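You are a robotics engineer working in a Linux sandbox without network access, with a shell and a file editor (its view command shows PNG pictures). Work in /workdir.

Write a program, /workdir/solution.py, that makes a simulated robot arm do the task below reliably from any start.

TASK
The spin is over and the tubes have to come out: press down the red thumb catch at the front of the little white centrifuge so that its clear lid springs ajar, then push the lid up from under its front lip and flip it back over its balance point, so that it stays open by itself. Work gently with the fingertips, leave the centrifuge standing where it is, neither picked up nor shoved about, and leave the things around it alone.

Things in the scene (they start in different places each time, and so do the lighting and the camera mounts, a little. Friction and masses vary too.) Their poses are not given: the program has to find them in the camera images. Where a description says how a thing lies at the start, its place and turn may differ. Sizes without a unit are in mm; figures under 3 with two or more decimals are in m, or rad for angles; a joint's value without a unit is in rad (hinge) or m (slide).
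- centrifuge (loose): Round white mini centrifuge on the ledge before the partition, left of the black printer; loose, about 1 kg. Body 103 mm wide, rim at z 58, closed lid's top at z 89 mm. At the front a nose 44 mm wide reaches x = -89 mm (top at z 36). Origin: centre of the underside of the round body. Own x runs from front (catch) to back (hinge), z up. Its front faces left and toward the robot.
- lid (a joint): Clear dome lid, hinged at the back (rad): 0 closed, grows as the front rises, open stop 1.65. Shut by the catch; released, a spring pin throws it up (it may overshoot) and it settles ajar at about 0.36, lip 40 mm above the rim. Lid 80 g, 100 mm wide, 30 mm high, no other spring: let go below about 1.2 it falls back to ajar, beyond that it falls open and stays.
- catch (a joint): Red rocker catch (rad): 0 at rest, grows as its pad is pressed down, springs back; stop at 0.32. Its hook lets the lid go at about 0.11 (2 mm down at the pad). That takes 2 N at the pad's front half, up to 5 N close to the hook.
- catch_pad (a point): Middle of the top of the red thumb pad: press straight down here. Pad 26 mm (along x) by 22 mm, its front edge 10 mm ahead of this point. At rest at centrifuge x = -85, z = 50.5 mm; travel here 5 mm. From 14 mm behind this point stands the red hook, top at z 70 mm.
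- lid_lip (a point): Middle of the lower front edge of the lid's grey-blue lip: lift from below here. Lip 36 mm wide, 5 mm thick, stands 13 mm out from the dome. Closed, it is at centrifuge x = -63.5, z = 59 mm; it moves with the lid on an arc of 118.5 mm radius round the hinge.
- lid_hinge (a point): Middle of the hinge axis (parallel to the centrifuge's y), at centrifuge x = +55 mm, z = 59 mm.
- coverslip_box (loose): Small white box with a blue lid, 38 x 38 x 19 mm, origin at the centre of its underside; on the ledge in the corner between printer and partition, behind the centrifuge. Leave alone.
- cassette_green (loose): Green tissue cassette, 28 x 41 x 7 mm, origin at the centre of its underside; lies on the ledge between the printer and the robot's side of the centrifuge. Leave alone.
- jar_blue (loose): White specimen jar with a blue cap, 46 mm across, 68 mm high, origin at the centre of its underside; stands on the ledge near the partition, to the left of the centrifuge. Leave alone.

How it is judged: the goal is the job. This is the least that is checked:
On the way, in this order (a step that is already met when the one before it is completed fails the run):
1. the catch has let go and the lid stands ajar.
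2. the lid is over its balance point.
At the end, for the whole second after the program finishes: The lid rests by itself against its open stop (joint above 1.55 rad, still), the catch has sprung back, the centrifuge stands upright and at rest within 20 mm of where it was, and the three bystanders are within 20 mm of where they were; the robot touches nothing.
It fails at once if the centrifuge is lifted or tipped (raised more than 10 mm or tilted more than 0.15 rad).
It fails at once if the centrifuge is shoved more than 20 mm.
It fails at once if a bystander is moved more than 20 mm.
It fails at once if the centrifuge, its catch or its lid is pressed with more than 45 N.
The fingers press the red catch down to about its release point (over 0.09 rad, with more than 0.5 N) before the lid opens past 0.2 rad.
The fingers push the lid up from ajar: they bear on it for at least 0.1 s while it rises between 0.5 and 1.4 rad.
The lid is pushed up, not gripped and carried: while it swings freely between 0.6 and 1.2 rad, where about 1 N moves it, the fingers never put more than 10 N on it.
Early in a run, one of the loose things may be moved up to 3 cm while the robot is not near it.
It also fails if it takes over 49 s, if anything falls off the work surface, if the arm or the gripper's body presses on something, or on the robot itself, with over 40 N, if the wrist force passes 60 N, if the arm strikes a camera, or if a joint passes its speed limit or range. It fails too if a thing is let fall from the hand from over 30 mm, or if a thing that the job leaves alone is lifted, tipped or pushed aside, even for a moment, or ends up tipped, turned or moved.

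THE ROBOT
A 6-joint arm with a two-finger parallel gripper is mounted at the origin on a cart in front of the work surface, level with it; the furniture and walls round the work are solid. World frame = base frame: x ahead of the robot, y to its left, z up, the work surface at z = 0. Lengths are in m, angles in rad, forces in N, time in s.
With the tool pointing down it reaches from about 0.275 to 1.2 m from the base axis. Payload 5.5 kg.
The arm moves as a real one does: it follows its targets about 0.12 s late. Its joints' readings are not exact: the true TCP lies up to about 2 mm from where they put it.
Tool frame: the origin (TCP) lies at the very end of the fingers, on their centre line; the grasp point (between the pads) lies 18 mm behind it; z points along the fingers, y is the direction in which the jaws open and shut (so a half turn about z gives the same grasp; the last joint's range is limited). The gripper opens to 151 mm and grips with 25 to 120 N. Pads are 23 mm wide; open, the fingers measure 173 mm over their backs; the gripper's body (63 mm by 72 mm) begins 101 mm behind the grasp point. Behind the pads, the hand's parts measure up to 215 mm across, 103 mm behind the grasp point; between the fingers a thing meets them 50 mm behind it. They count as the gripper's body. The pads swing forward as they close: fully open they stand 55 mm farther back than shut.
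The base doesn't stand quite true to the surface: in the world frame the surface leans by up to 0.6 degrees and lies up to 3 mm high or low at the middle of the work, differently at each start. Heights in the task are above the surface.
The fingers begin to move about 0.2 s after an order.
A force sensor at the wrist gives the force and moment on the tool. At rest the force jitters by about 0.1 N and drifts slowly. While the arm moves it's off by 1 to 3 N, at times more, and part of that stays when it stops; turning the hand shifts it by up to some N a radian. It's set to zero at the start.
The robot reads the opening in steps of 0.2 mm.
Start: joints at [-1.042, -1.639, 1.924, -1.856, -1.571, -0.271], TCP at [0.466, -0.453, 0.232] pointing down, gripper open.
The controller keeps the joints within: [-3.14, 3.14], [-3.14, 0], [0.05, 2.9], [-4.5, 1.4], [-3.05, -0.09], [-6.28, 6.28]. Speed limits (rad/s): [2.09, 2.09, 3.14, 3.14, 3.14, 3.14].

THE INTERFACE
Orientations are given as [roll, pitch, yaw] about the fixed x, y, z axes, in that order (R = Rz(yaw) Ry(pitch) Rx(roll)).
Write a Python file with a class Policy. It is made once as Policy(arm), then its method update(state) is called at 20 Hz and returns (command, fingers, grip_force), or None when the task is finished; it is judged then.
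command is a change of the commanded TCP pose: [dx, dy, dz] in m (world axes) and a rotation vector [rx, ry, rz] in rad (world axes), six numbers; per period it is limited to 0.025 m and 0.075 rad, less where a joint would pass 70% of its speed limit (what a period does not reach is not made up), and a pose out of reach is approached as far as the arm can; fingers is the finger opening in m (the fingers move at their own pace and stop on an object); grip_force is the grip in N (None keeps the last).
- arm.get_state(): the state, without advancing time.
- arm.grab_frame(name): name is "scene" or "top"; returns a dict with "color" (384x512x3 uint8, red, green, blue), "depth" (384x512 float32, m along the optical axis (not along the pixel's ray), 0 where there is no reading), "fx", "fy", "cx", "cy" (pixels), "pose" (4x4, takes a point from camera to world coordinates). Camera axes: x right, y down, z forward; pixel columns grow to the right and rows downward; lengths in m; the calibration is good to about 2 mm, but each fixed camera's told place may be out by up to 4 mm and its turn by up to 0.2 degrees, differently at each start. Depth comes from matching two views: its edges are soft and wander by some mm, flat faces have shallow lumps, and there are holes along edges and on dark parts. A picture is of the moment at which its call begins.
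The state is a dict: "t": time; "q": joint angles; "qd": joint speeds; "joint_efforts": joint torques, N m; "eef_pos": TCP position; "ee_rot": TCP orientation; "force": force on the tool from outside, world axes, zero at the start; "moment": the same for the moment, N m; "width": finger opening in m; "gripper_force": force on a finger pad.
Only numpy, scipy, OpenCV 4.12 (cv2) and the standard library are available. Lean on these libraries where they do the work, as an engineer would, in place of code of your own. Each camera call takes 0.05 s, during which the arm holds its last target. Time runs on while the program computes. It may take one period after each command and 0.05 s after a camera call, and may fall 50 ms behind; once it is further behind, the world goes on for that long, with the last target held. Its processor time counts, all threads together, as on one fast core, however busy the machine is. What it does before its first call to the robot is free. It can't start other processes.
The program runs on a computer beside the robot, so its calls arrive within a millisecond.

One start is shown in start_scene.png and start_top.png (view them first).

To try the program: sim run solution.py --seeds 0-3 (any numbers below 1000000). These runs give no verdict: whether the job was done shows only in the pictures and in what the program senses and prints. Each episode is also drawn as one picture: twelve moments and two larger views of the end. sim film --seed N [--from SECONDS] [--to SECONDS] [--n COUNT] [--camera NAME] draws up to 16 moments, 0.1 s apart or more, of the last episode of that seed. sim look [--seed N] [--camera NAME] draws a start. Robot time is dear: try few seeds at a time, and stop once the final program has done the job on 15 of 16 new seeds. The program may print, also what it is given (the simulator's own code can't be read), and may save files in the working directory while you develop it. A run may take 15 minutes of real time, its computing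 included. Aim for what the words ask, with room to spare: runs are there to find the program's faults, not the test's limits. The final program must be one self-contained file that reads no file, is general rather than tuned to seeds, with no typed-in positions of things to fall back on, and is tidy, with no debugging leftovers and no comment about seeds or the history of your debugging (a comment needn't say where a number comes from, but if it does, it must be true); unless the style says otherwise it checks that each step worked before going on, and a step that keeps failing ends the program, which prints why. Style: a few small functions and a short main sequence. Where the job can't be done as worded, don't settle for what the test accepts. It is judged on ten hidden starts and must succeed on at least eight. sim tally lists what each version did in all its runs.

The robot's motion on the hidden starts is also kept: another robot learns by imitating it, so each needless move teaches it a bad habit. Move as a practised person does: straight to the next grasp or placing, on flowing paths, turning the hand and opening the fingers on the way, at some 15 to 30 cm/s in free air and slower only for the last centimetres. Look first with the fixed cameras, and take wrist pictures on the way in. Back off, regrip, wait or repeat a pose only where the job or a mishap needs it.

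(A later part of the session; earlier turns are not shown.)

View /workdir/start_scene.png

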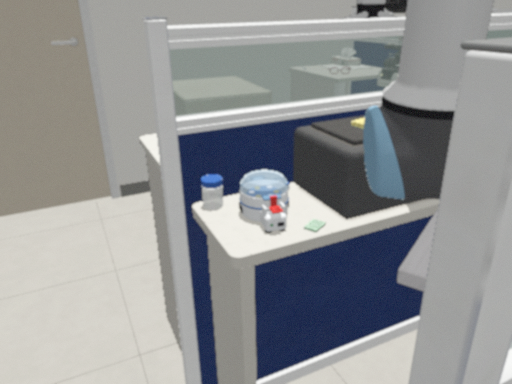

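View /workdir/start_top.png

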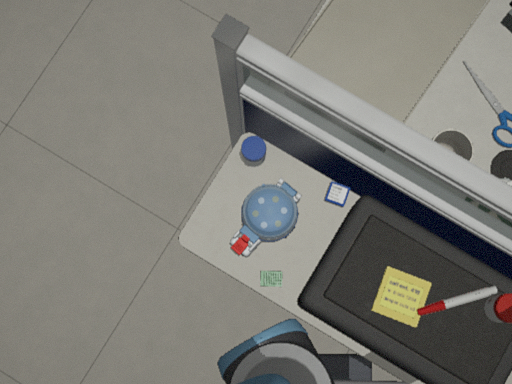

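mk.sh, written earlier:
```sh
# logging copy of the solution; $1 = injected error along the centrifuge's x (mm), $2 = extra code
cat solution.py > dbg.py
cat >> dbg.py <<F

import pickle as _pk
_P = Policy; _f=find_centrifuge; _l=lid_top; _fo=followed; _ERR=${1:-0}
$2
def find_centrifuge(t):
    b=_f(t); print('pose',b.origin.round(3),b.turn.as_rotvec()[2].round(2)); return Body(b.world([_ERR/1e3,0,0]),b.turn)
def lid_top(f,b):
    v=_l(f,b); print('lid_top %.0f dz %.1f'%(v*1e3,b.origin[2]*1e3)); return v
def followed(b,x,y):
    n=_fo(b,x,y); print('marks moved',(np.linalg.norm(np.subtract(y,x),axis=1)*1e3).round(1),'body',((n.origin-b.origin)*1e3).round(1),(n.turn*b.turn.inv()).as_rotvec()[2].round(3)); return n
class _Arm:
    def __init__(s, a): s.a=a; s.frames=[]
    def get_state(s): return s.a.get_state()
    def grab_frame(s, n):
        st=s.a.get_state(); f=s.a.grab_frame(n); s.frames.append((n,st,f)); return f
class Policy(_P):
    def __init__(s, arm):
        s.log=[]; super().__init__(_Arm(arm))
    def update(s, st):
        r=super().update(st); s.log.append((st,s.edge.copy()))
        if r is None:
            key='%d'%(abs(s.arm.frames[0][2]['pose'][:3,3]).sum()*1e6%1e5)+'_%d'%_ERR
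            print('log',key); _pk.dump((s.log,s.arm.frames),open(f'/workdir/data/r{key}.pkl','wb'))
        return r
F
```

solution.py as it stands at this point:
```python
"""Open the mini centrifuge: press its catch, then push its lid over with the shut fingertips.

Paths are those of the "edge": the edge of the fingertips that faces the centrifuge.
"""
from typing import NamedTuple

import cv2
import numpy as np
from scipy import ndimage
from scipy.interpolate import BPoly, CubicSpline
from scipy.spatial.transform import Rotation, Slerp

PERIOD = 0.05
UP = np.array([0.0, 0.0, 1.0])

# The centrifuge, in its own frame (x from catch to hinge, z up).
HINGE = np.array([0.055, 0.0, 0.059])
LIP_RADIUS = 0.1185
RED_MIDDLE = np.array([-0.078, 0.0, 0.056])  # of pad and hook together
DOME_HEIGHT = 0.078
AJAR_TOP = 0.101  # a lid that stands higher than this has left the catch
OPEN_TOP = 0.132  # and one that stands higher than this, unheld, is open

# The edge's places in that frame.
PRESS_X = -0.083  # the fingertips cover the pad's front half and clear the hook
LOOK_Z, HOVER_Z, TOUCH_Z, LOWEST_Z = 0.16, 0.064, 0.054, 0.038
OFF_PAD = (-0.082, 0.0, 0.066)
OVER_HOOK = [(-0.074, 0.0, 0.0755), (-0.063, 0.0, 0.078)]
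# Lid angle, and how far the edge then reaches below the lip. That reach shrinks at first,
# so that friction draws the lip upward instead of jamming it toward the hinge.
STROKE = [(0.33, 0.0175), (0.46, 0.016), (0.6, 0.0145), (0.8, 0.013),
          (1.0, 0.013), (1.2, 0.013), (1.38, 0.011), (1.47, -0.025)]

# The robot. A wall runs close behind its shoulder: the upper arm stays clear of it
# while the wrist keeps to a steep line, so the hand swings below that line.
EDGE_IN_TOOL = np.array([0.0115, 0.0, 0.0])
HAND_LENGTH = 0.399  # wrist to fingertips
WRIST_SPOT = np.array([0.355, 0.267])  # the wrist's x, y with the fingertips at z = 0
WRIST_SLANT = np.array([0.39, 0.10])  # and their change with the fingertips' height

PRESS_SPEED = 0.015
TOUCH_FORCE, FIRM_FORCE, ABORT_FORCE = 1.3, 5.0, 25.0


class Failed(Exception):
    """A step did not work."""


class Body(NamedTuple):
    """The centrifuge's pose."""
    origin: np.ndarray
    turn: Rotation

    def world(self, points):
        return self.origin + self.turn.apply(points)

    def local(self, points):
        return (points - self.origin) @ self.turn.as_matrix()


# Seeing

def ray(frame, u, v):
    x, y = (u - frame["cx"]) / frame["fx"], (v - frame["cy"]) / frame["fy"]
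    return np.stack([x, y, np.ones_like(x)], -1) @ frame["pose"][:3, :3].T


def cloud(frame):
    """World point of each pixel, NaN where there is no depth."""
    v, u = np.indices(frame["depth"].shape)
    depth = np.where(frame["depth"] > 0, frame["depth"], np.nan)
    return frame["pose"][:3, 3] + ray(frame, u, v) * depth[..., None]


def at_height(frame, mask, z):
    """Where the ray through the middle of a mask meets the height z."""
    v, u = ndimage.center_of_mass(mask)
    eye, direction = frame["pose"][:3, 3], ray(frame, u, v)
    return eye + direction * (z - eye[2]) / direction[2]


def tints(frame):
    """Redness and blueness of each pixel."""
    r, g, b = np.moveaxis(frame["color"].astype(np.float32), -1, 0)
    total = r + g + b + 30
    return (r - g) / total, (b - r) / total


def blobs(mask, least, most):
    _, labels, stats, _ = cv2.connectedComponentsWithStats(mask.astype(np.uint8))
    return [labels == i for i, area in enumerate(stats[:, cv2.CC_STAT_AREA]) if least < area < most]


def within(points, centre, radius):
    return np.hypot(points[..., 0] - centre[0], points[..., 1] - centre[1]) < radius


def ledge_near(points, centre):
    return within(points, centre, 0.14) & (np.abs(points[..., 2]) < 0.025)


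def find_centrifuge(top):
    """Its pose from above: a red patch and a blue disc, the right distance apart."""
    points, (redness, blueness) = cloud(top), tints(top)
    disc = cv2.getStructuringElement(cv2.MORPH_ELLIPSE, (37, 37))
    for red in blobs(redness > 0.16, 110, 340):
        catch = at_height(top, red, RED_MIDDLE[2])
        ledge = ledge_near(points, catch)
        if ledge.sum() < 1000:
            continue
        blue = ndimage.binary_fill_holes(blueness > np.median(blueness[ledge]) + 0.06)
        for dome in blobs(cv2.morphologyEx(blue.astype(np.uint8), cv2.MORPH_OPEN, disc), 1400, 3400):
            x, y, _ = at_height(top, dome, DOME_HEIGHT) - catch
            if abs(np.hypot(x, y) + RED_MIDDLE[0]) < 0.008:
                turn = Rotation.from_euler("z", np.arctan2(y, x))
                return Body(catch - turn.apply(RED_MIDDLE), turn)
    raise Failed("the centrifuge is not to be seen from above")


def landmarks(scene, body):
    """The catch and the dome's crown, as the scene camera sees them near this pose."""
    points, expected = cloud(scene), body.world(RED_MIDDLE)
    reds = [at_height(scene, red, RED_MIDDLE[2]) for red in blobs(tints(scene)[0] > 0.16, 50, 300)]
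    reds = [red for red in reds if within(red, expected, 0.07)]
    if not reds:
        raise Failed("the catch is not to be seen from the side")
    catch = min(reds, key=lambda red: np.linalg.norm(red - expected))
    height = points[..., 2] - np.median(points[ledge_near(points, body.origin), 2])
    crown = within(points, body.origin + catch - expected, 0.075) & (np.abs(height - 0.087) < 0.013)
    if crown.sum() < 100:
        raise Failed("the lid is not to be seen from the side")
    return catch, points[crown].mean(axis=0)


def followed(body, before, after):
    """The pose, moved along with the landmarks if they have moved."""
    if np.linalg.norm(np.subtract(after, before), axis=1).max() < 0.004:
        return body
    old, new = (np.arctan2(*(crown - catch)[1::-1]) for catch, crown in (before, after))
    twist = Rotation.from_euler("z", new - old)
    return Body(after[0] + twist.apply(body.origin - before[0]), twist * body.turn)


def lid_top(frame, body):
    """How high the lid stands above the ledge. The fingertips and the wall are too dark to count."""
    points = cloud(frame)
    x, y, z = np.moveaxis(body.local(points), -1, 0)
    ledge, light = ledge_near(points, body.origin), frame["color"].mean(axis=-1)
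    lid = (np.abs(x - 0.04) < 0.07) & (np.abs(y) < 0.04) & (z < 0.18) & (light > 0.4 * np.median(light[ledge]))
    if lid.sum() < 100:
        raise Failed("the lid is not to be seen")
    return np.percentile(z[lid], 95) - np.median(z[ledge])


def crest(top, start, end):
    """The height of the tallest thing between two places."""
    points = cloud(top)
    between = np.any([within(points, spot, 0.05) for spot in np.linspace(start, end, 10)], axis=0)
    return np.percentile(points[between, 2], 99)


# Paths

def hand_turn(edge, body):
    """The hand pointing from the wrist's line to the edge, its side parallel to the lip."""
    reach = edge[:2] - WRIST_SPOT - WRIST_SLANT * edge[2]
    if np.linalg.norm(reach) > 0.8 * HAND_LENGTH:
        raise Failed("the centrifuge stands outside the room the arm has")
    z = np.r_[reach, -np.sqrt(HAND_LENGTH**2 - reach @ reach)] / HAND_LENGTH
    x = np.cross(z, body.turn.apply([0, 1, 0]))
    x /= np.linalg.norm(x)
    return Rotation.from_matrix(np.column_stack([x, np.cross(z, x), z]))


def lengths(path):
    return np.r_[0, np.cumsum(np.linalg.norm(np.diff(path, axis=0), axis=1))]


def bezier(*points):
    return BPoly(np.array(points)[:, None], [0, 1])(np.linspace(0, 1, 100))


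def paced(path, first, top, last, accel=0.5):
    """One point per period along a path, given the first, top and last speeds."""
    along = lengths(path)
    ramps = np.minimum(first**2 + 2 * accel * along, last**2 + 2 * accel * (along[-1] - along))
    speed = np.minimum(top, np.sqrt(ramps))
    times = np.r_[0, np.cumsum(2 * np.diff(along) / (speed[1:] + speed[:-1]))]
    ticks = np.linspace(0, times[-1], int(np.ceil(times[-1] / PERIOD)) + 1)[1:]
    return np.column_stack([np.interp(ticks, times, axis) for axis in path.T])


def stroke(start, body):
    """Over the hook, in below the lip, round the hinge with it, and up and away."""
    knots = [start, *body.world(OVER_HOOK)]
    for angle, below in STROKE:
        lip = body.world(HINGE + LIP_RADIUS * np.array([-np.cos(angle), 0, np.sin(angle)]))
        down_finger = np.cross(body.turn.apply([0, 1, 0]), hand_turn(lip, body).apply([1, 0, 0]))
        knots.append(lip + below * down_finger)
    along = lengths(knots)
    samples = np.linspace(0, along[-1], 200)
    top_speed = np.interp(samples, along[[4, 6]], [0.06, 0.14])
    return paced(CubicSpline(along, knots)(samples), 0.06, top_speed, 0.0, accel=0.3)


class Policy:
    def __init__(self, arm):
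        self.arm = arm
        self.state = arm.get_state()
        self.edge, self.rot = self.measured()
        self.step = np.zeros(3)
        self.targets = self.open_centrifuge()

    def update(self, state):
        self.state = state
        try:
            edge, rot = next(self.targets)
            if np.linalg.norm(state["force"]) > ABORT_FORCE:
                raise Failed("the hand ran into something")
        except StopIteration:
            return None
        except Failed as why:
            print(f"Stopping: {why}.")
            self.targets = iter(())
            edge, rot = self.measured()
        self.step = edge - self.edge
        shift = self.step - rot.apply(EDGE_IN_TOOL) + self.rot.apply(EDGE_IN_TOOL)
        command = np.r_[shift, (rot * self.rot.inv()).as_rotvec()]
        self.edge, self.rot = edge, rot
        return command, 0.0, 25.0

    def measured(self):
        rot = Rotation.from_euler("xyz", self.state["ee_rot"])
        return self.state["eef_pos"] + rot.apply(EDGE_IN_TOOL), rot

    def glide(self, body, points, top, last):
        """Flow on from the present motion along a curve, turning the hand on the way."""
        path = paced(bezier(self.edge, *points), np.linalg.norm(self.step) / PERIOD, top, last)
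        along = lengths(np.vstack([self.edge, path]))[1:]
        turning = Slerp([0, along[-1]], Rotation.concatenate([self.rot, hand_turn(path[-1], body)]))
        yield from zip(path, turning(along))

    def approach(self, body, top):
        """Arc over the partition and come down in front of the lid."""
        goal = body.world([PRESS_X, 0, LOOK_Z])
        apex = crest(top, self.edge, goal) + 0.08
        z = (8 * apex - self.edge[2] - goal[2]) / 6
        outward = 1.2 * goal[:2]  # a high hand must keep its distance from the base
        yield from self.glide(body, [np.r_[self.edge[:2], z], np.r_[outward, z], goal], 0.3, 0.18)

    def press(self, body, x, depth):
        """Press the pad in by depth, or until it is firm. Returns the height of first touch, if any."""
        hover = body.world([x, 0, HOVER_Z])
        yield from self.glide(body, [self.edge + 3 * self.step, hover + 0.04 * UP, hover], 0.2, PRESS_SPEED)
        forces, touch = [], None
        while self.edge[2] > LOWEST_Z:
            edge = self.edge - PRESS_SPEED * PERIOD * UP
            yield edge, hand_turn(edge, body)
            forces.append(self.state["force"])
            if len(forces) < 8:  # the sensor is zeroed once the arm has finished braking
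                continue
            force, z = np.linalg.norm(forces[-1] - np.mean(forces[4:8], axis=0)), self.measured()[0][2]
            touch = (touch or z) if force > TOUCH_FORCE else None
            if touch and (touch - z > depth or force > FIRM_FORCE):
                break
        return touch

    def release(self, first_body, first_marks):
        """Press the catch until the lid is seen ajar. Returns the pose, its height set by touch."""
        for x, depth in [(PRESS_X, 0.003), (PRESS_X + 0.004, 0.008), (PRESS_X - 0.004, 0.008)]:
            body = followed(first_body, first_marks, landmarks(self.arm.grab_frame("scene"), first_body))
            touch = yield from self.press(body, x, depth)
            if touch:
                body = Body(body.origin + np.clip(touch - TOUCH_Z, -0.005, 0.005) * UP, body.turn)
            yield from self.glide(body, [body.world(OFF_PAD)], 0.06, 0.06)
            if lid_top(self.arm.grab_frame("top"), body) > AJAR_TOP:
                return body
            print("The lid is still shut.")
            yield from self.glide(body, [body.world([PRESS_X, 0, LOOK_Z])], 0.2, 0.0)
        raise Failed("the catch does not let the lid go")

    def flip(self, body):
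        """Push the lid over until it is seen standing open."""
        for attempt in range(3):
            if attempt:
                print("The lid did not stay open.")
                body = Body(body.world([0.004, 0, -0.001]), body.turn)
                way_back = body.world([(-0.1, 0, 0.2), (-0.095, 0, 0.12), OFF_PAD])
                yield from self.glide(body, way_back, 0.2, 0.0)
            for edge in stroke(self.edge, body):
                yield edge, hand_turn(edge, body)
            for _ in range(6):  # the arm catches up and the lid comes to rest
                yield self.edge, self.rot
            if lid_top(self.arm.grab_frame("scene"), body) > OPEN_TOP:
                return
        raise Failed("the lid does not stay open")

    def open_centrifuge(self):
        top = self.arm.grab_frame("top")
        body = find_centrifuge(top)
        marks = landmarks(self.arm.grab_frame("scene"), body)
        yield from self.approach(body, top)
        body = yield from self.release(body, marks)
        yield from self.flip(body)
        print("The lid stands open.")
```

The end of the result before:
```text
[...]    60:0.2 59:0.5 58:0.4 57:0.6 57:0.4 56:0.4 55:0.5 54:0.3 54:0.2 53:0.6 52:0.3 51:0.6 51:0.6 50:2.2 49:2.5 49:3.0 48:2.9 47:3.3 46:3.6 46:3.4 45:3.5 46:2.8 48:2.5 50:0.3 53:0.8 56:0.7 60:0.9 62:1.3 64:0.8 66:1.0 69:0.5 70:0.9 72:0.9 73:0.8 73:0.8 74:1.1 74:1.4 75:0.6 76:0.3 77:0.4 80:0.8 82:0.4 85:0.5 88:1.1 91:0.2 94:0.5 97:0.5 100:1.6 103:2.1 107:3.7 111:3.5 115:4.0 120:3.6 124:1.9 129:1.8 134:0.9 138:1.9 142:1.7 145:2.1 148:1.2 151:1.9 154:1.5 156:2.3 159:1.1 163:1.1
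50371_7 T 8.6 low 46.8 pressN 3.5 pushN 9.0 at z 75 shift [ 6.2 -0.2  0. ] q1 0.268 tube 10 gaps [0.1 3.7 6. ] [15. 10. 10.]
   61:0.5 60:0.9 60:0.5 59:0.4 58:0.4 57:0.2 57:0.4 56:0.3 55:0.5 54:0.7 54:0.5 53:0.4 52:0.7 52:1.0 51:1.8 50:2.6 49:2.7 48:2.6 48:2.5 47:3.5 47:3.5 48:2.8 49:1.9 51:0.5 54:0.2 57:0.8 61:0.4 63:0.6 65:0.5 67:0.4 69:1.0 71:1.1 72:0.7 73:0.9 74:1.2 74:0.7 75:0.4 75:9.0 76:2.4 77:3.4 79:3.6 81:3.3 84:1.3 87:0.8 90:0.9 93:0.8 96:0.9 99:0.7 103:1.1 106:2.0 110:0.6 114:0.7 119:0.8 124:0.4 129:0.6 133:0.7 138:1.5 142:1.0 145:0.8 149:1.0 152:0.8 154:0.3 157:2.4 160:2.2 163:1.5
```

```bash
cd /workdir; python3 - <<'E'
s=open('solution.py').read()
a=s.index("    def glide(");b=s.index("    def approach(")
s=s[:a]+'''    def curve(self, points, top, last):
        """A path that flows on from the present place and speed."""
        return paced(bezier(self.edge, *points), np.linalg.norm(self.step) / PERIOD, top, last)

    def glide(self, path, body):
        """Follow a path, turning the hand evenly into its working attitude."""
        along = lengths(np.vstack([self.edge, path]))[1:]
        turning = Slerp([0, along[-1]], Rotation.concatenate([self.rot, hand_turn(path[-1], body)]))
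        return zip(path, turning(along))

'''+s[b:]
s=s.replace('''def lengths(path):''','''def swing(path, body):
    """Follow a path with the wrist on its line."""
    return ((edge, hand_turn(edge, body)) for edge in path)


def lengths(path):''')
s=s.replace("        yield from self.glide(body, [np.r_[self.edge[:2], z], np.r_[outward, z], goal], 0.3, 0.18)",
"        arc = self.curve([np.r_[self.edge[:2], z], np.r_[outward, z], goal], 0.3, 0.18)\n        yield from self.glide(arc, body)")
s=s.replace("        yield from self.glide(body, [self.edge + 3 * self.step, hover + 0.04 * UP, hover], 0.2, PRESS_SPEED)",
"        descent = self.curve([self.edge + 3 * self.step, hover + 0.04 * UP, hover], 0.2, PRESS_SPEED)\n        yield from self.glide(descent, body)")
s=s.replace('''            edge = self.edge - PRESS_SPEED * PERIOD * UP
            yield edge, hand_turn(edge, body)
''','''            yield from swing([self.edge - PRESS_SPEED * PERIOD * UP], body)
''')
s=s.replace("self.glide(body, [body.world(OFF_PAD)], 0.06, 0.06)","swing(self.curve([body.world(OFF_PAD)], 0.06, 0.06), body)")
s=s.replace("self.glide(body, [body.world([PRESS_X, 0, LOOK_Z])], 0.2, 0.0)","swing(self.curve([body.world([PRESS_X, 0, LOOK_Z])], 0.2, 0.0), body)")
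s=s.replace("self.glide(body, way_back, 0.2, 0.0)","swing(self.curve(way_back, 0.2, 0.0), body)")
s=s.replace('''            for edge in stroke(self.edge, body):
                yield edge, hand_turn(edge, body)
''','''            yield from swing(stroke(self.edge, body), body)
''')
open('solution.py','w').write(s)
E
sh mk.sh -15;  sim run dbg.py --seeds 0| grep -v drawn; python3 an.py 64941_-15 | cut -c1-250
```

```text
seed 0: ran (18.7 s)
  peaks (forces smoothed over 0.04 s; joint_speed as a share of its limit): {'wrist_N': 5.95, 'joint_speed': 0.32}
  printed:
    pose [0.449 0.115 0.   ] -1.32
    marks moved [1.3 1.9] body [0. 0. 0.] 0.0
    lid_top 92 dz 0.0
    The lid is still shut.
    marks moved [1.8 1.2] body [0. 0. 0.] 0.0
    lid_top 114 dz -1.7
    lid_top 112 dz -1.7
    The lid did not stay open.
    lid_top 151 dz -2.7
    The lid stands open.
    log 64941_-15
1 run
64941_-15 T 17.4 low 38.5 pressN 1.3 pushN 5.8 at z 43 shift [3.6 0.3 0. ] q1 0.269 tube 13 gaps [ 0.1  3.9  6.9  7.8 10.6 13.2] [15. 10. 10. 10. 10. 10.]
   53:0.5 52:0.9 51:0.1 51:0.4 50:0.5 49:0.2 48:0.3 48:0.1 47:0.4 46:0.5 45:0.5 45:0.5 44:0.8 43:0.9 42:0.2 42:0.7 41:0.3 40:0.2 39:0.1 39:0.6 39:0.8 39:1.3 41:0.9 43:0.9 46:1.1 49:0.5 51:0.9 54:1.3 57:0.4 60:0.5 64:0.9 66:0.7 69:1.0 73:1.0 78:0.8 85
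```

```bash
cd /workdir; sh mk.sh 0;  sim run dbg.py --seeds 100-107| grep -v -e drawn -e printed | sed 's/(forces.*limit)//'; python3 an.py $(ls -t data | head -8 | sed 's/^r//;s/.pkl//')
```

View /workdir/v.png

```text
seed 100: ran (10.0 s)
  peaks : {'wrist_N': 3.72, 'joint_speed': 0.33}
    pose [0.444 0.124 0.   ] -1.28
    marks moved [0.5 0.1] body [0. 0. 0.] 0.0
    lid_top 114 dz -2.5
    lid_top 156 dz -2.5
    The lid stands open.
    log 53622_0
seed 101: ran (10.15 s)
  peaks : {'wrist_N': 3.94, 'joint_speed': 0.33}
    pose [0.444 0.121 0.   ] -0.86
    marks moved [0.8 0.6] body [0. 0. 0.] 0.0
    lid_top 113 dz -5.0
    lid_top 153 dz -5.0
    The lid stands open.
    log 67150_0
seed 102: ran (10.25 s)
  peaks : {'wrist_N': 4.22, 'joint_speed': 0.32}
    pose [0.439 0.16  0.   ] -1.13
    marks moved [0.2 0.9] body [0. 0. 0.] 0.0
    lid_top 115 dz -4.7
    lid_top 152 dz -4.7
    The lid stands open.
    log 67638_0
seed 103: ran (10.15 s)
  peaks : {'wrist_N': 3.33, 'joint_speed': 0.33}
    pose [0.45  0.123 0.   ] -0.76
    marks moved [0.5 1.1] body [0. 0. 0.] 0.0
    lid_top 112 dz -5.0
    lid_top 156 dz -5.0
    The lid stands open.
    log 37224_0
seed 104: ran (10.25 s)
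  peaks : {'wrist_N': 4.82, 'joint_speed': 0.32}
    pose [0.436 0.16  0.   ] -1.31
    marks moved [0.4 0.5] body [0. 0. 0.] 0.0
    lid_top 113 dz -4.7
    lid_top 151 dz -4.7
    The lid stands open.
    log 3190_0
seed 105: ran (9.9 s)
  peaks : {'wrist_N': 3.21, 'joint_speed': 0.32}
    pose [0.448 0.132 0.   ] -1.05
    marks moved [0.6 0.8] body [0. 0. 0.] 0.0
    lid_top 115 dz -1.0
    lid_top 152 dz -1.0
    The lid stands open.
    log 87190_0
seed 106: ran (9.85 s)
  peaks : {'wrist_N': 3.61, 'joint_speed': 0.33}
    pose [0.465 0.112 0.   ] -0.94
    marks moved [0.2 1.8] body [0. 0. 0.] 0.0
    lid_top 115 dz -1.7
    lid_top 158 dz -1.7
    The lid stands open.
    log 81312_0
seed 107: ran (9.95 s)
  peaks : {'wrist_N': 4.07, 'joint_speed': 0.33}
    pose [0.435 0.145 0.   ] -0.73
    marks moved [0.  0.6] body [0. 0. 0.] 0.0
    lid_top 114 dz -2.5
    lid_top 162 dz -2.5
    The lid stands open.
    log 36101_0
8 run
36101_0 T 8.6 low 47.6 pressN 4.4 pushN 4.3 at z 79 shift [-0.5  0.2  0. ] q1 0.265 tube 9 gaps [0.1 3.8 6. ] [15. 10. 10.]
87190_0 T 8.6 low 49.1 pressN 3.3 pushN 3.1 at z 118 shift [ 0.4 -0.1  0. ] q1 0.269 tube 11 gaps [0.1 3.8 6. ] [15. 10. 10.]
81312_0 T 8.5 low 48.3 pressN 3.7 pushN 2.6 at z 147 shift [-1.   0.1  0. ] q1 0.267 tube 12 gaps [0.1 3.7 5.9] [15. 10. 10.]
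3190_0 T 8.9 low 44.7 pressN 5.3 pushN 2.2 at z 141 shift [ 0.2 -0.1  0. ] q1 0.270 tube 13 gaps [0.1 3.9 6.3] [15. 10. 10.]
53622_0 T 8.7 low 47.6 pressN 3.4 pushN 5.8 at z 78 shift [0.9 0.  0. ] q1 0.269 tube 12 gaps [0.1 3.8 6. ] [15. 10. 10.]
67150_0 T 8.8 low 43.8 pressN 4.2 pushN 2.6 at z 162 shift [-3.2  0.3  0. ] q1 0.267 tube 10 gaps [0.1 3.7 6.2] [15. 10. 10.]
37224_0 T 8.8 low 43.8 pressN 3.9 pushN 3.7 at z 114 shift [-1.7  0.5  0. ] q1 0.266 tube 10 gaps [0.1 3.7 6.2] [15. 10. 10.]
67638_0 T 8.9 low 44.7 pressN 4.7 pushN 2.6 at z 156 shift [-0.7 -0.   0. ] q1 0.269 tube 12 gaps [0.1 3.9 6.3] [15. 10. 10.]
```

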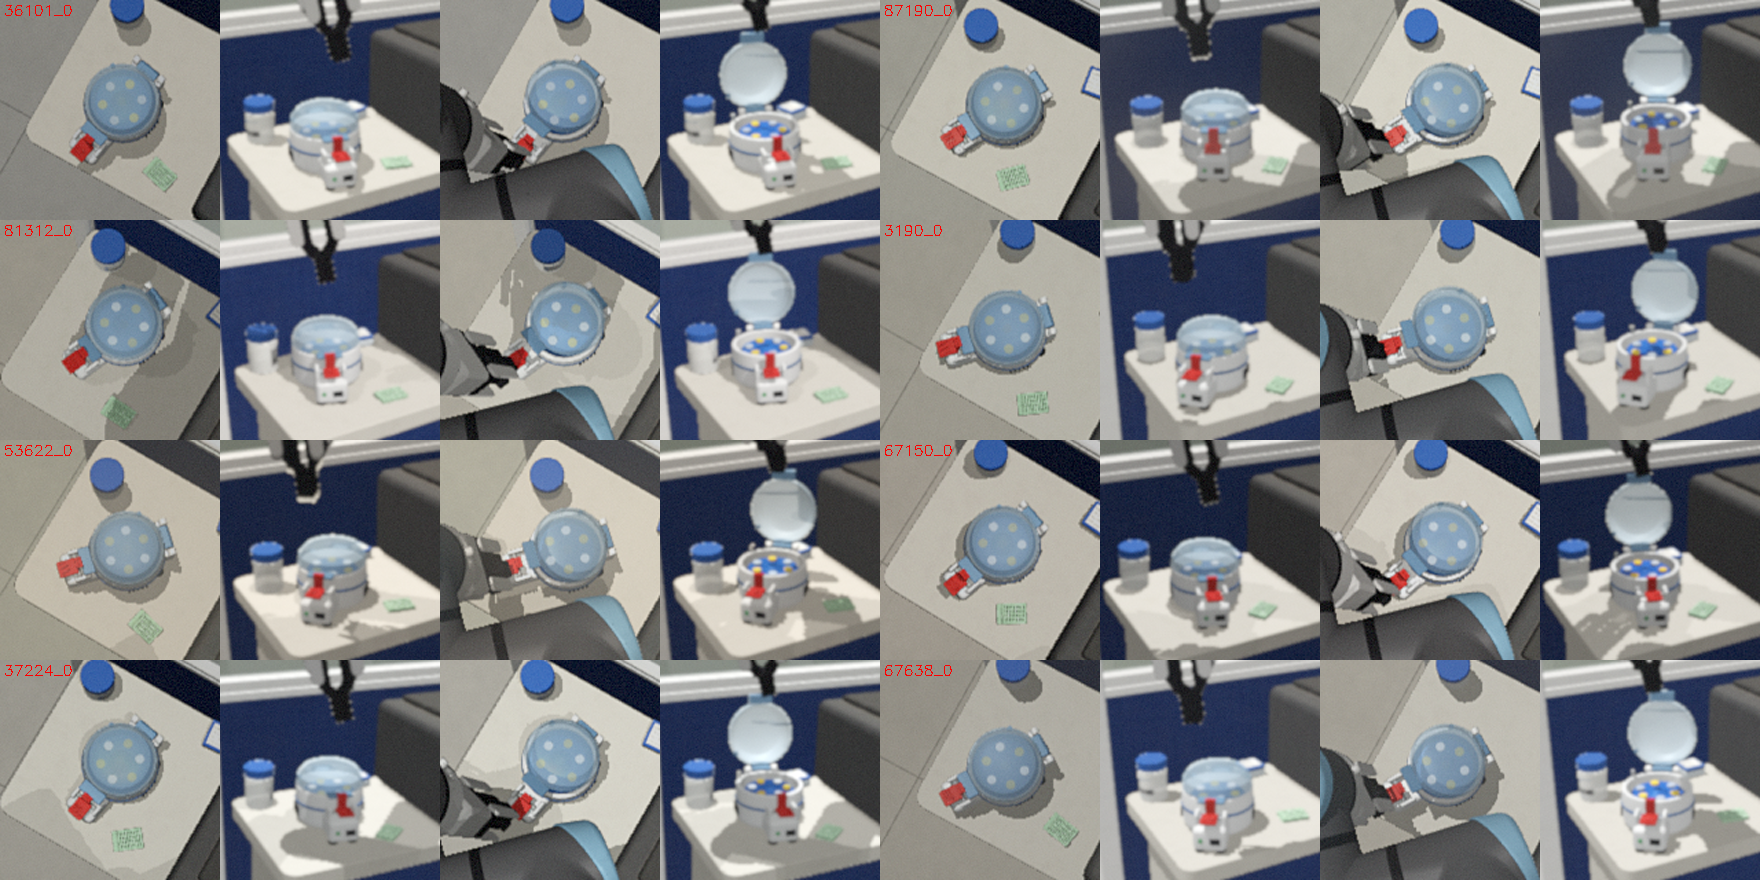

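```bash
cd /workdir; cat > f.py <<'E'
import pickle,glob,numpy as np,solution as S
np.set_printoptions(precision=1,suppress=True,linewidth=200)
for k in('36101_0','53622_0'):
    log,fr=pickle.load(open(f'data/r{k}.pkl','rb')); b=S.find_centrifuge(fr[0][2])
    for s,_ in log:
        if 6.3<s['t']<7.0: print(round(s['t'],2),b.local(s['eef_pos']+S.Rotation.from_euler('xyz',s['ee_rot']).apply(S.EDGE_IN_TOOL))*1e3,b.turn.inv().apply(s['force']))
    print()
D=[]
for fn in glob.glob('data/r*_0.pkl'):
    fr=pickle.load(open(fn,'rb'))[1]; f=fr[0][2];c=f['color'].astype(float)
    D.append((S.find_centrifuge(f),fr[1][2],fr[2][2]))
    print(fn,S.at_height(f,S.blobs((c[...,1]-c[...,2])>50,500,5000)[0],.165)*1e3-[299.2,-103.5,165], 'crest',round(S.crest(f,np.array([.474,-.461,0]),D[-1][0].world([-.083,0,0])),3),
      'areas',[m.sum() for m in S.blobs(S.tints(f)[0]>.16,110,340)],[m.sum() for g in (1,2) for m in S.blobs(S.tints(fr[g][2])[0]>.16,50,300)])
for i,(a,sa,_) in enumerate(D):
    for b,_,sb in D[i+1:]:
        mv=np.linalg.norm(a.world(S.RED_MIDDLE)-b.world(S.RED_MIDDLE))
        if mv>.045: continue
        n=S.followed(a,S.landmarks(sa,a),S.landmarks(sb,a))
        print('moved %.0f turned %.2f'%(mv*1e3,(b.turn*a.turn.inv()).as_rotvec()[2]),'err',b.local(n.world(S.RED_MIDDLE))*1e3-S.RED_MIDDLE*1e3,'%.2f'%(n.turn*b.turn.inv()).as_rotvec()[2])
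E
python3 f.py
```

```text
6.35 [-70.    0.1  74.1] [-0.8  0.2  0.9]
6.4 [-67.2   0.1  74.8] [-0.4 -0.3  0.7]
6.45 [-64.3   0.1  75.2] [ 0.3 -0.1  0.6]
6.5 [-61.4   0.   75.7] [-0.2  0.3 -0.1]
6.55 [-58.6  -0.   76.3] [-0.3 -0.1 -0.5]
6.6 [-56.   -0.1  77.3] [ 0.4  1.1 -0.3]
6.65 [-54.   -0.2  79. ] [-4.   1.7  0.7]
6.7 [-52.4  -0.2  81.2] [-1.9  0.5 -0.1]
6.75 [-51.3  -0.1  83.8] [-1.8 -0.  -0.1]
6.8 [-50.3  -0.1  86.6] [0.  0.7 0.4]
6.85 [-49.5  -0.1  89.5] [-0.3  0.6  0.5]
6.9 [-48.7  -0.   92.4] [ 0.5  0.6 -0. ]
6.95 [-47.7  -0.   95.4] [ 0.2 -0.2 -0.9]

6.35 [-72.6   0.1  73.2] [-0.   0.1  1.2]
6.4 [-69.9   0.1  74.2] [-0.4 -0.4  0.6]
6.45 [-67.    0.2  74.8] [-0.2 -0.1  0.1]
6.5 [-64.1   0.1  75.3] [-0.4 -0.5  0.8]
6.55 [-61.2   0.1  75.7] [ 0.1 -0.9  0.4]
6.6 [-58.3  -0.   76.2] [ 0.1 -0.6  0.1]
6.65 [-55.5  -0.1  77. ] [-0.1 -0.4  0. ]
6.7 [-53.2  -0.2  78.4] [-6.3 -0.3  1.6]
6.75 [-51.4  -0.2  80.5] [-3.5 -0.8  0.3]
6.8 [-50.1  -0.1  83. ] [-3.3 -1.3  0.6]
6.85 [-49.   -0.1  85.7] [-1.5 -0.6  0.7]
6.9 [-48.1  -0.1  88.6] [-1.2 -1.1 -0.2]
6.95 [-47.3  -0.   91.5] [-0.6 -0.7  0.2]

data/r37224_0.pkl [-1.2  8.5  0. ] crest 0.372 areas [np.int64(192), np.int64(247)] [np.int64(137), np.int64(128), np.int64(127)]
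data/r87190_0.pkl [2.2 6.  0. ] crest 0.381 areas [np.int64(194), np.int64(217), np.int64(246)] [np.int64(151), np.int64(134), np.int64(125)]
data/r67150_0.pkl [-1.5  1.3  0. ] crest 0.374 areas [np.int64(199), np.int64(244)] [np.int64(152), np.int64(146), np.int64(154)]
data/r81312_0.pkl [-4.5 -2.8  0. ] crest 0.378 areas [np.int64(201), np.int64(257)] [np.int64(146), np.int64(126), np.int64(147)]
data/r53622_0.pkl [-1.  -5.6  0. ] crest 0.381 areas [np.int64(187), np.int64(229)] [np.int64(160), np.int64(141), np.int64(156)]
data/r36101_0.pkl [ 0.9 -1.7  0. ] crest 0.373 areas [np.int64(194), np.int64(255)] [np.int64(149), np.int64(118), np.int64(149)]
data/r67638_0.pkl [3.4 1.8 0. ] crest 0.376 areas [np.int64(190), np.int64(164), np.int64(243)] [np.int64(159), np.int64(135), np.int64(158)]
data/r3190_0.pkl [-3.7 -0.6  0. ] crest 0.37 areas [np.int64(198), np.int64(204), np.int64(262)] [np.int64(153), np.int64(123), np.int64(157)]
moved 28 turned -0.29 err [21.8  1.3  0. ] -0.12
moved 4 turned -0.10 err [-5.2 11.9  0. ] -0.05
moved 25 turned -0.18 err [ 5.3 11.8  0. ] -0.04
moved 36 turned -0.52 err [2.8 9.  0. ] -0.14
moved 27 turned 0.03 err [-2.9 11.2 -0. ] -0.02
moved 25 turned 0.19 err [-27.4   8.8   0. ] 0.07
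moved 27 turned 0.12 err [-16.9   8.4   0. ] 0.09
moved 13 turned -0.23 err [-19.4   8.8   0. ] -0.06
moved 32 turned 0.32 err [-25.    7.2  -0. ] 0.11
moved 31 turned -0.08 err [-26.2  -4.4  -0. ] 0.08
moved 36 turned -0.26 err [-21.9   8.9   0. ] -0.03
moved 26 turned -0.08 err [11.4  0.  -0. ] 0.01
moved 34 turned -0.42 err [ 7.4 -3.6  0. ] -0.13
moved 24 turned 0.13 err [ 3.5 -0.5 -0. ] 0.04
moved 24 turned -0.34 err [-3.9 -2.1 -0. ] -0.12
moved 45 turned 0.55 err [-4.2  2.1 -0. ] 0.10
moved 35 turned 0.15 err [ -5.3 -10.1   0. ] 0.14
moved 37 turned -0.03 err [-1.8  0.8  0. ] 0.02
moved 44 turned -0.39 err [ -1.4 -12.4   0. ] -0.04
moved 12 turned -0.18 err [ 4.6 10.4 -0. ] -0.10
```

```bash
cd /workdir; python3 - <<'E'
s=open('solution.py').read()
a=s.index("    if np.linalg.norm(np.subtract(after");b=s.index("def lid_top")
s=s[:a]+'''    catch_shift, crown_shift = np.subtract(after, before)
    if max(np.linalg.norm(catch_shift), np.linalg.norm(crown_shift)) < 0.004:
        return body
    sideways = (crown_shift - catch_shift) @ body.turn.apply([0, 1, 0])
    turn = Rotation.from_euler("z", np.arctan2(sideways, -RED_MIDDLE[0])) * body.turn
    return Body(body.world(RED_MIDDLE) + catch_shift - turn.apply(RED_MIDDLE), turn)


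'''+s[b:]
open('solution.py','w').write(s)
E
python3 f.py | grep moved
cat > d.py <<'E'
import pickle,glob,cv2,numpy as np
ims=[]
for fn in sorted(glob.glob('data/r*_0.pkl'))+['data/r64941_6.pkl','data/r70791_-6.pkl','data/r50371_-6.pkl','data/r48972_-6.pkl']:
    t=[f['color'] for n,_,f in pickle.load(open(fn,'rb'))[1] if n=='top']
    ims.append(((t[0].astype(int)+t[1])//2).astype('uint8')[110:310,170:380,::-1])
cv2.imwrite('v.png',cv2.resize(np.vstack([np.hstack(ims[i:i+4]) for i in(0,4,8)]),None,fx=1.6,fy=1.6))
E
python3 d.py
```

View /workdir/v.png

```text
moved 28 turned -0.29 err [19.3  1.9  0. ] 0.03
moved 4 turned -0.10 err [-6.1 12.2  0. ] -0.02
moved 25 turned -0.18 err [ 3.9 12.2  0. ] 0.01
moved 36 turned -0.52 err [-1.2  9.5  0. ] 0.08
moved 27 turned 0.03 err [-2.9 11.2 -0. ] -0.02
moved 25 turned 0.19 err [-26.   13.9   0. ] 0.02
moved 27 turned 0.12 err [-16.   12.4   0. ] 0.03
moved 13 turned -0.23 err [-20.1   3.1   0. ] 0.02
moved 32 turned 0.32 err [-22.4  15.4  -0. ] 0.01
moved 31 turned -0.08 err [-26.1  -4.3  -0. ] 0.07
moved 36 turned -0.26 err [-22.5   3.    0. ] 0.03
moved 26 turned -0.08 err [11.8  0.6  0. ] 0.03
moved 34 turned -0.42 err [10.   1.2  0. ] 0.04
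moved 24 turned 0.13 err [ 2.4 -1.8 -0. ] 0.01
moved 24 turned -0.34 err [-1.1 -3.3  0. ] 0.02
moved 45 turned 0.55 err [-6.2  2.3 -0. ] -0.10
moved 35 turned 0.15 err [ -6.2 -10.2  -0. ] 0.08
moved 37 turned -0.03 err [-1.8  0.8  0. ] 0.02
moved 44 turned -0.39 err [ 0.5 -9.9  0. ] 0.05
moved 12 turned -0.18 err [ 2.6 12.1  0. ] -0.04
```

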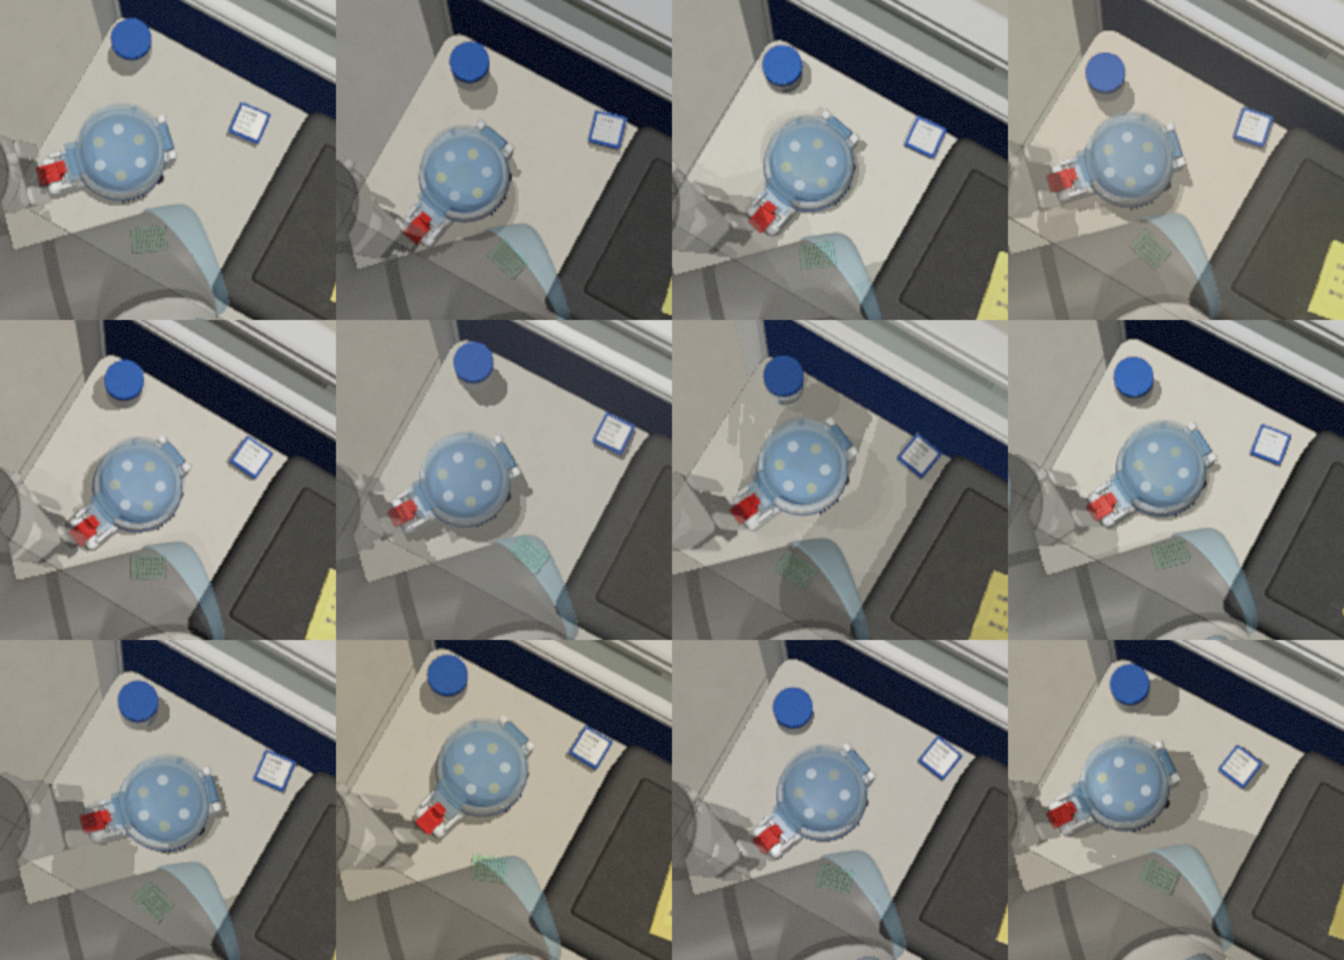

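```bash
cd /workdir; cat > m.py <<'E'
import pickle,glob,numpy as np,solution as S
for fn in sorted(glob.glob('data/r*_0.pkl'))+['data/r64941_6.pkl','data/r70791_-6.pkl','data/r50371_-6.pkl','data/r48972_-6.pkl']:
    fr=pickle.load(open(fn,'rb'))[1]; f=fr[0][2]; b=S.find_centrifuge(f); P=S.cloud(f); r,bl=S.tints(f)
    base=np.median(bl[S.ledge_near(P,b.origin)]); d=S.within(P,b.origin,.04)
    rs=S.tints(fr[2][2])[0]
    g=fr[-1][2];Q=S.cloud(g);x,y,z=np.moveaxis(b.local(Q),-1,0);li=g['color'].mean(-1)
    print(fn,'dome blue',(np.percentile(bl[d],[20,50])-base).round(3),'red',np.median(r[(r>.1)&S.within(P,b.world(S.RED_MIDDLE),.03)]).round(2),np.median(rs[rs>.12]).round(2),
      'open lid light',(np.median(li[(abs(x-.075)<.035)&(abs(y)<.03)&(abs(z-.13)<.03)])/np.median(li[S.ledge_near(Q,b.origin)])).round(2))
E
python3 m.py
sh mk.sh 0; cat >> dbg.py <<'E'
_g=_Arm.grab_frame
def _fake(s,n):
    f=_g(s,n)
    if len(s.frames)<=2:
        T=np.eye(4);T[:3,:3]=Rotation.from_euler('z',.12).as_matrix();c=np.array([.40,.19,0]);T[:3,3]=c-T[:3,:3]@c+[.018,-.024,0]
        f=dict(f,pose=T@f['pose'])
    return f
_Arm.grab_frame=_fake
E
sim run dbg.py --seeds 105 | grep -v drawn; python3 an.py 87190_0 | cut -c1-200
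```

```text
data/r3190_0.pkl dome blue [0.114 0.128] red 0.41 0.31 open lid light 1.0
data/r36101_0.pkl dome blue [0.112 0.129] red 0.45 0.3 open lid light 0.95
data/r37224_0.pkl dome blue [0.083 0.107] red 0.39 0.3 open lid light 1.2
data/r53622_0.pkl dome blue [0.094 0.104] red 0.28 0.31 open lid light 0.98
data/r67150_0.pkl dome blue [0.109 0.124] red 0.44 0.32 open lid light 0.89
data/r67638_0.pkl dome blue [0.105 0.117] red 0.3 0.29 open lid light 1.05
data/r81312_0.pkl dome blue [0.117 0.134] red 0.47 0.31 open lid light 0.9
data/r87190_0.pkl dome blue [0.086 0.11 ] red 0.31 0.24 open lid light 1.16
data/r64941_6.pkl dome blue [0.115 0.128] red 0.42 0.23 open lid light 1.2
data/r70791_-6.pkl dome blue [0.12  0.134] red 0.46 0.32 open lid light 0.91
data/r50371_-6.pkl dome blue [0.106 0.122] red 0.39 0.29 open lid light 1.28
data/r48972_-6.pkl dome blue [0.103 0.127] red 0.42 0.3 open lid light 0.94
seed 105: ran (9.8 s)
  peaks (forces smoothed over 0.04 s; joint_speed as a share of its limit): {'wrist_N': 3.27, 'joint_speed': 0.33}
  printed:
    pose [0.472 0.114 0.   ] -0.93
    marks moved [27.7 29.6] body [-22.8  17.8   0. ] -0.071
    lid_top 114 dz -0.3
    lid_top 153 dz -0.3
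    The lid stands open.
    log 87190_0
1 run
87190_0 T 8.4 low 49.1 pressN 3.5 pushN 2.9 at z 166 shift [-2.  -0.4 -0. ] q1 0.273 tube 12 gaps [0.1 3.7 5.8] [15. 10. 10.]
   64:0.7 63:0.5 62:0.5 61:0.4 60:0.3 60:0.5 59:0.3 58:0.5 57:0.4 57:0.6 56:0.4 55:0.5 54:0.2 54:1.3 53:2.4 52:2.8 51:2.9 51:2.8 50:3.0 49:3.5 49:3.0 50:1.6 52:1.0 54:0.8 57:0.9 59:0.1 64:0.5 66:0.6 6
```

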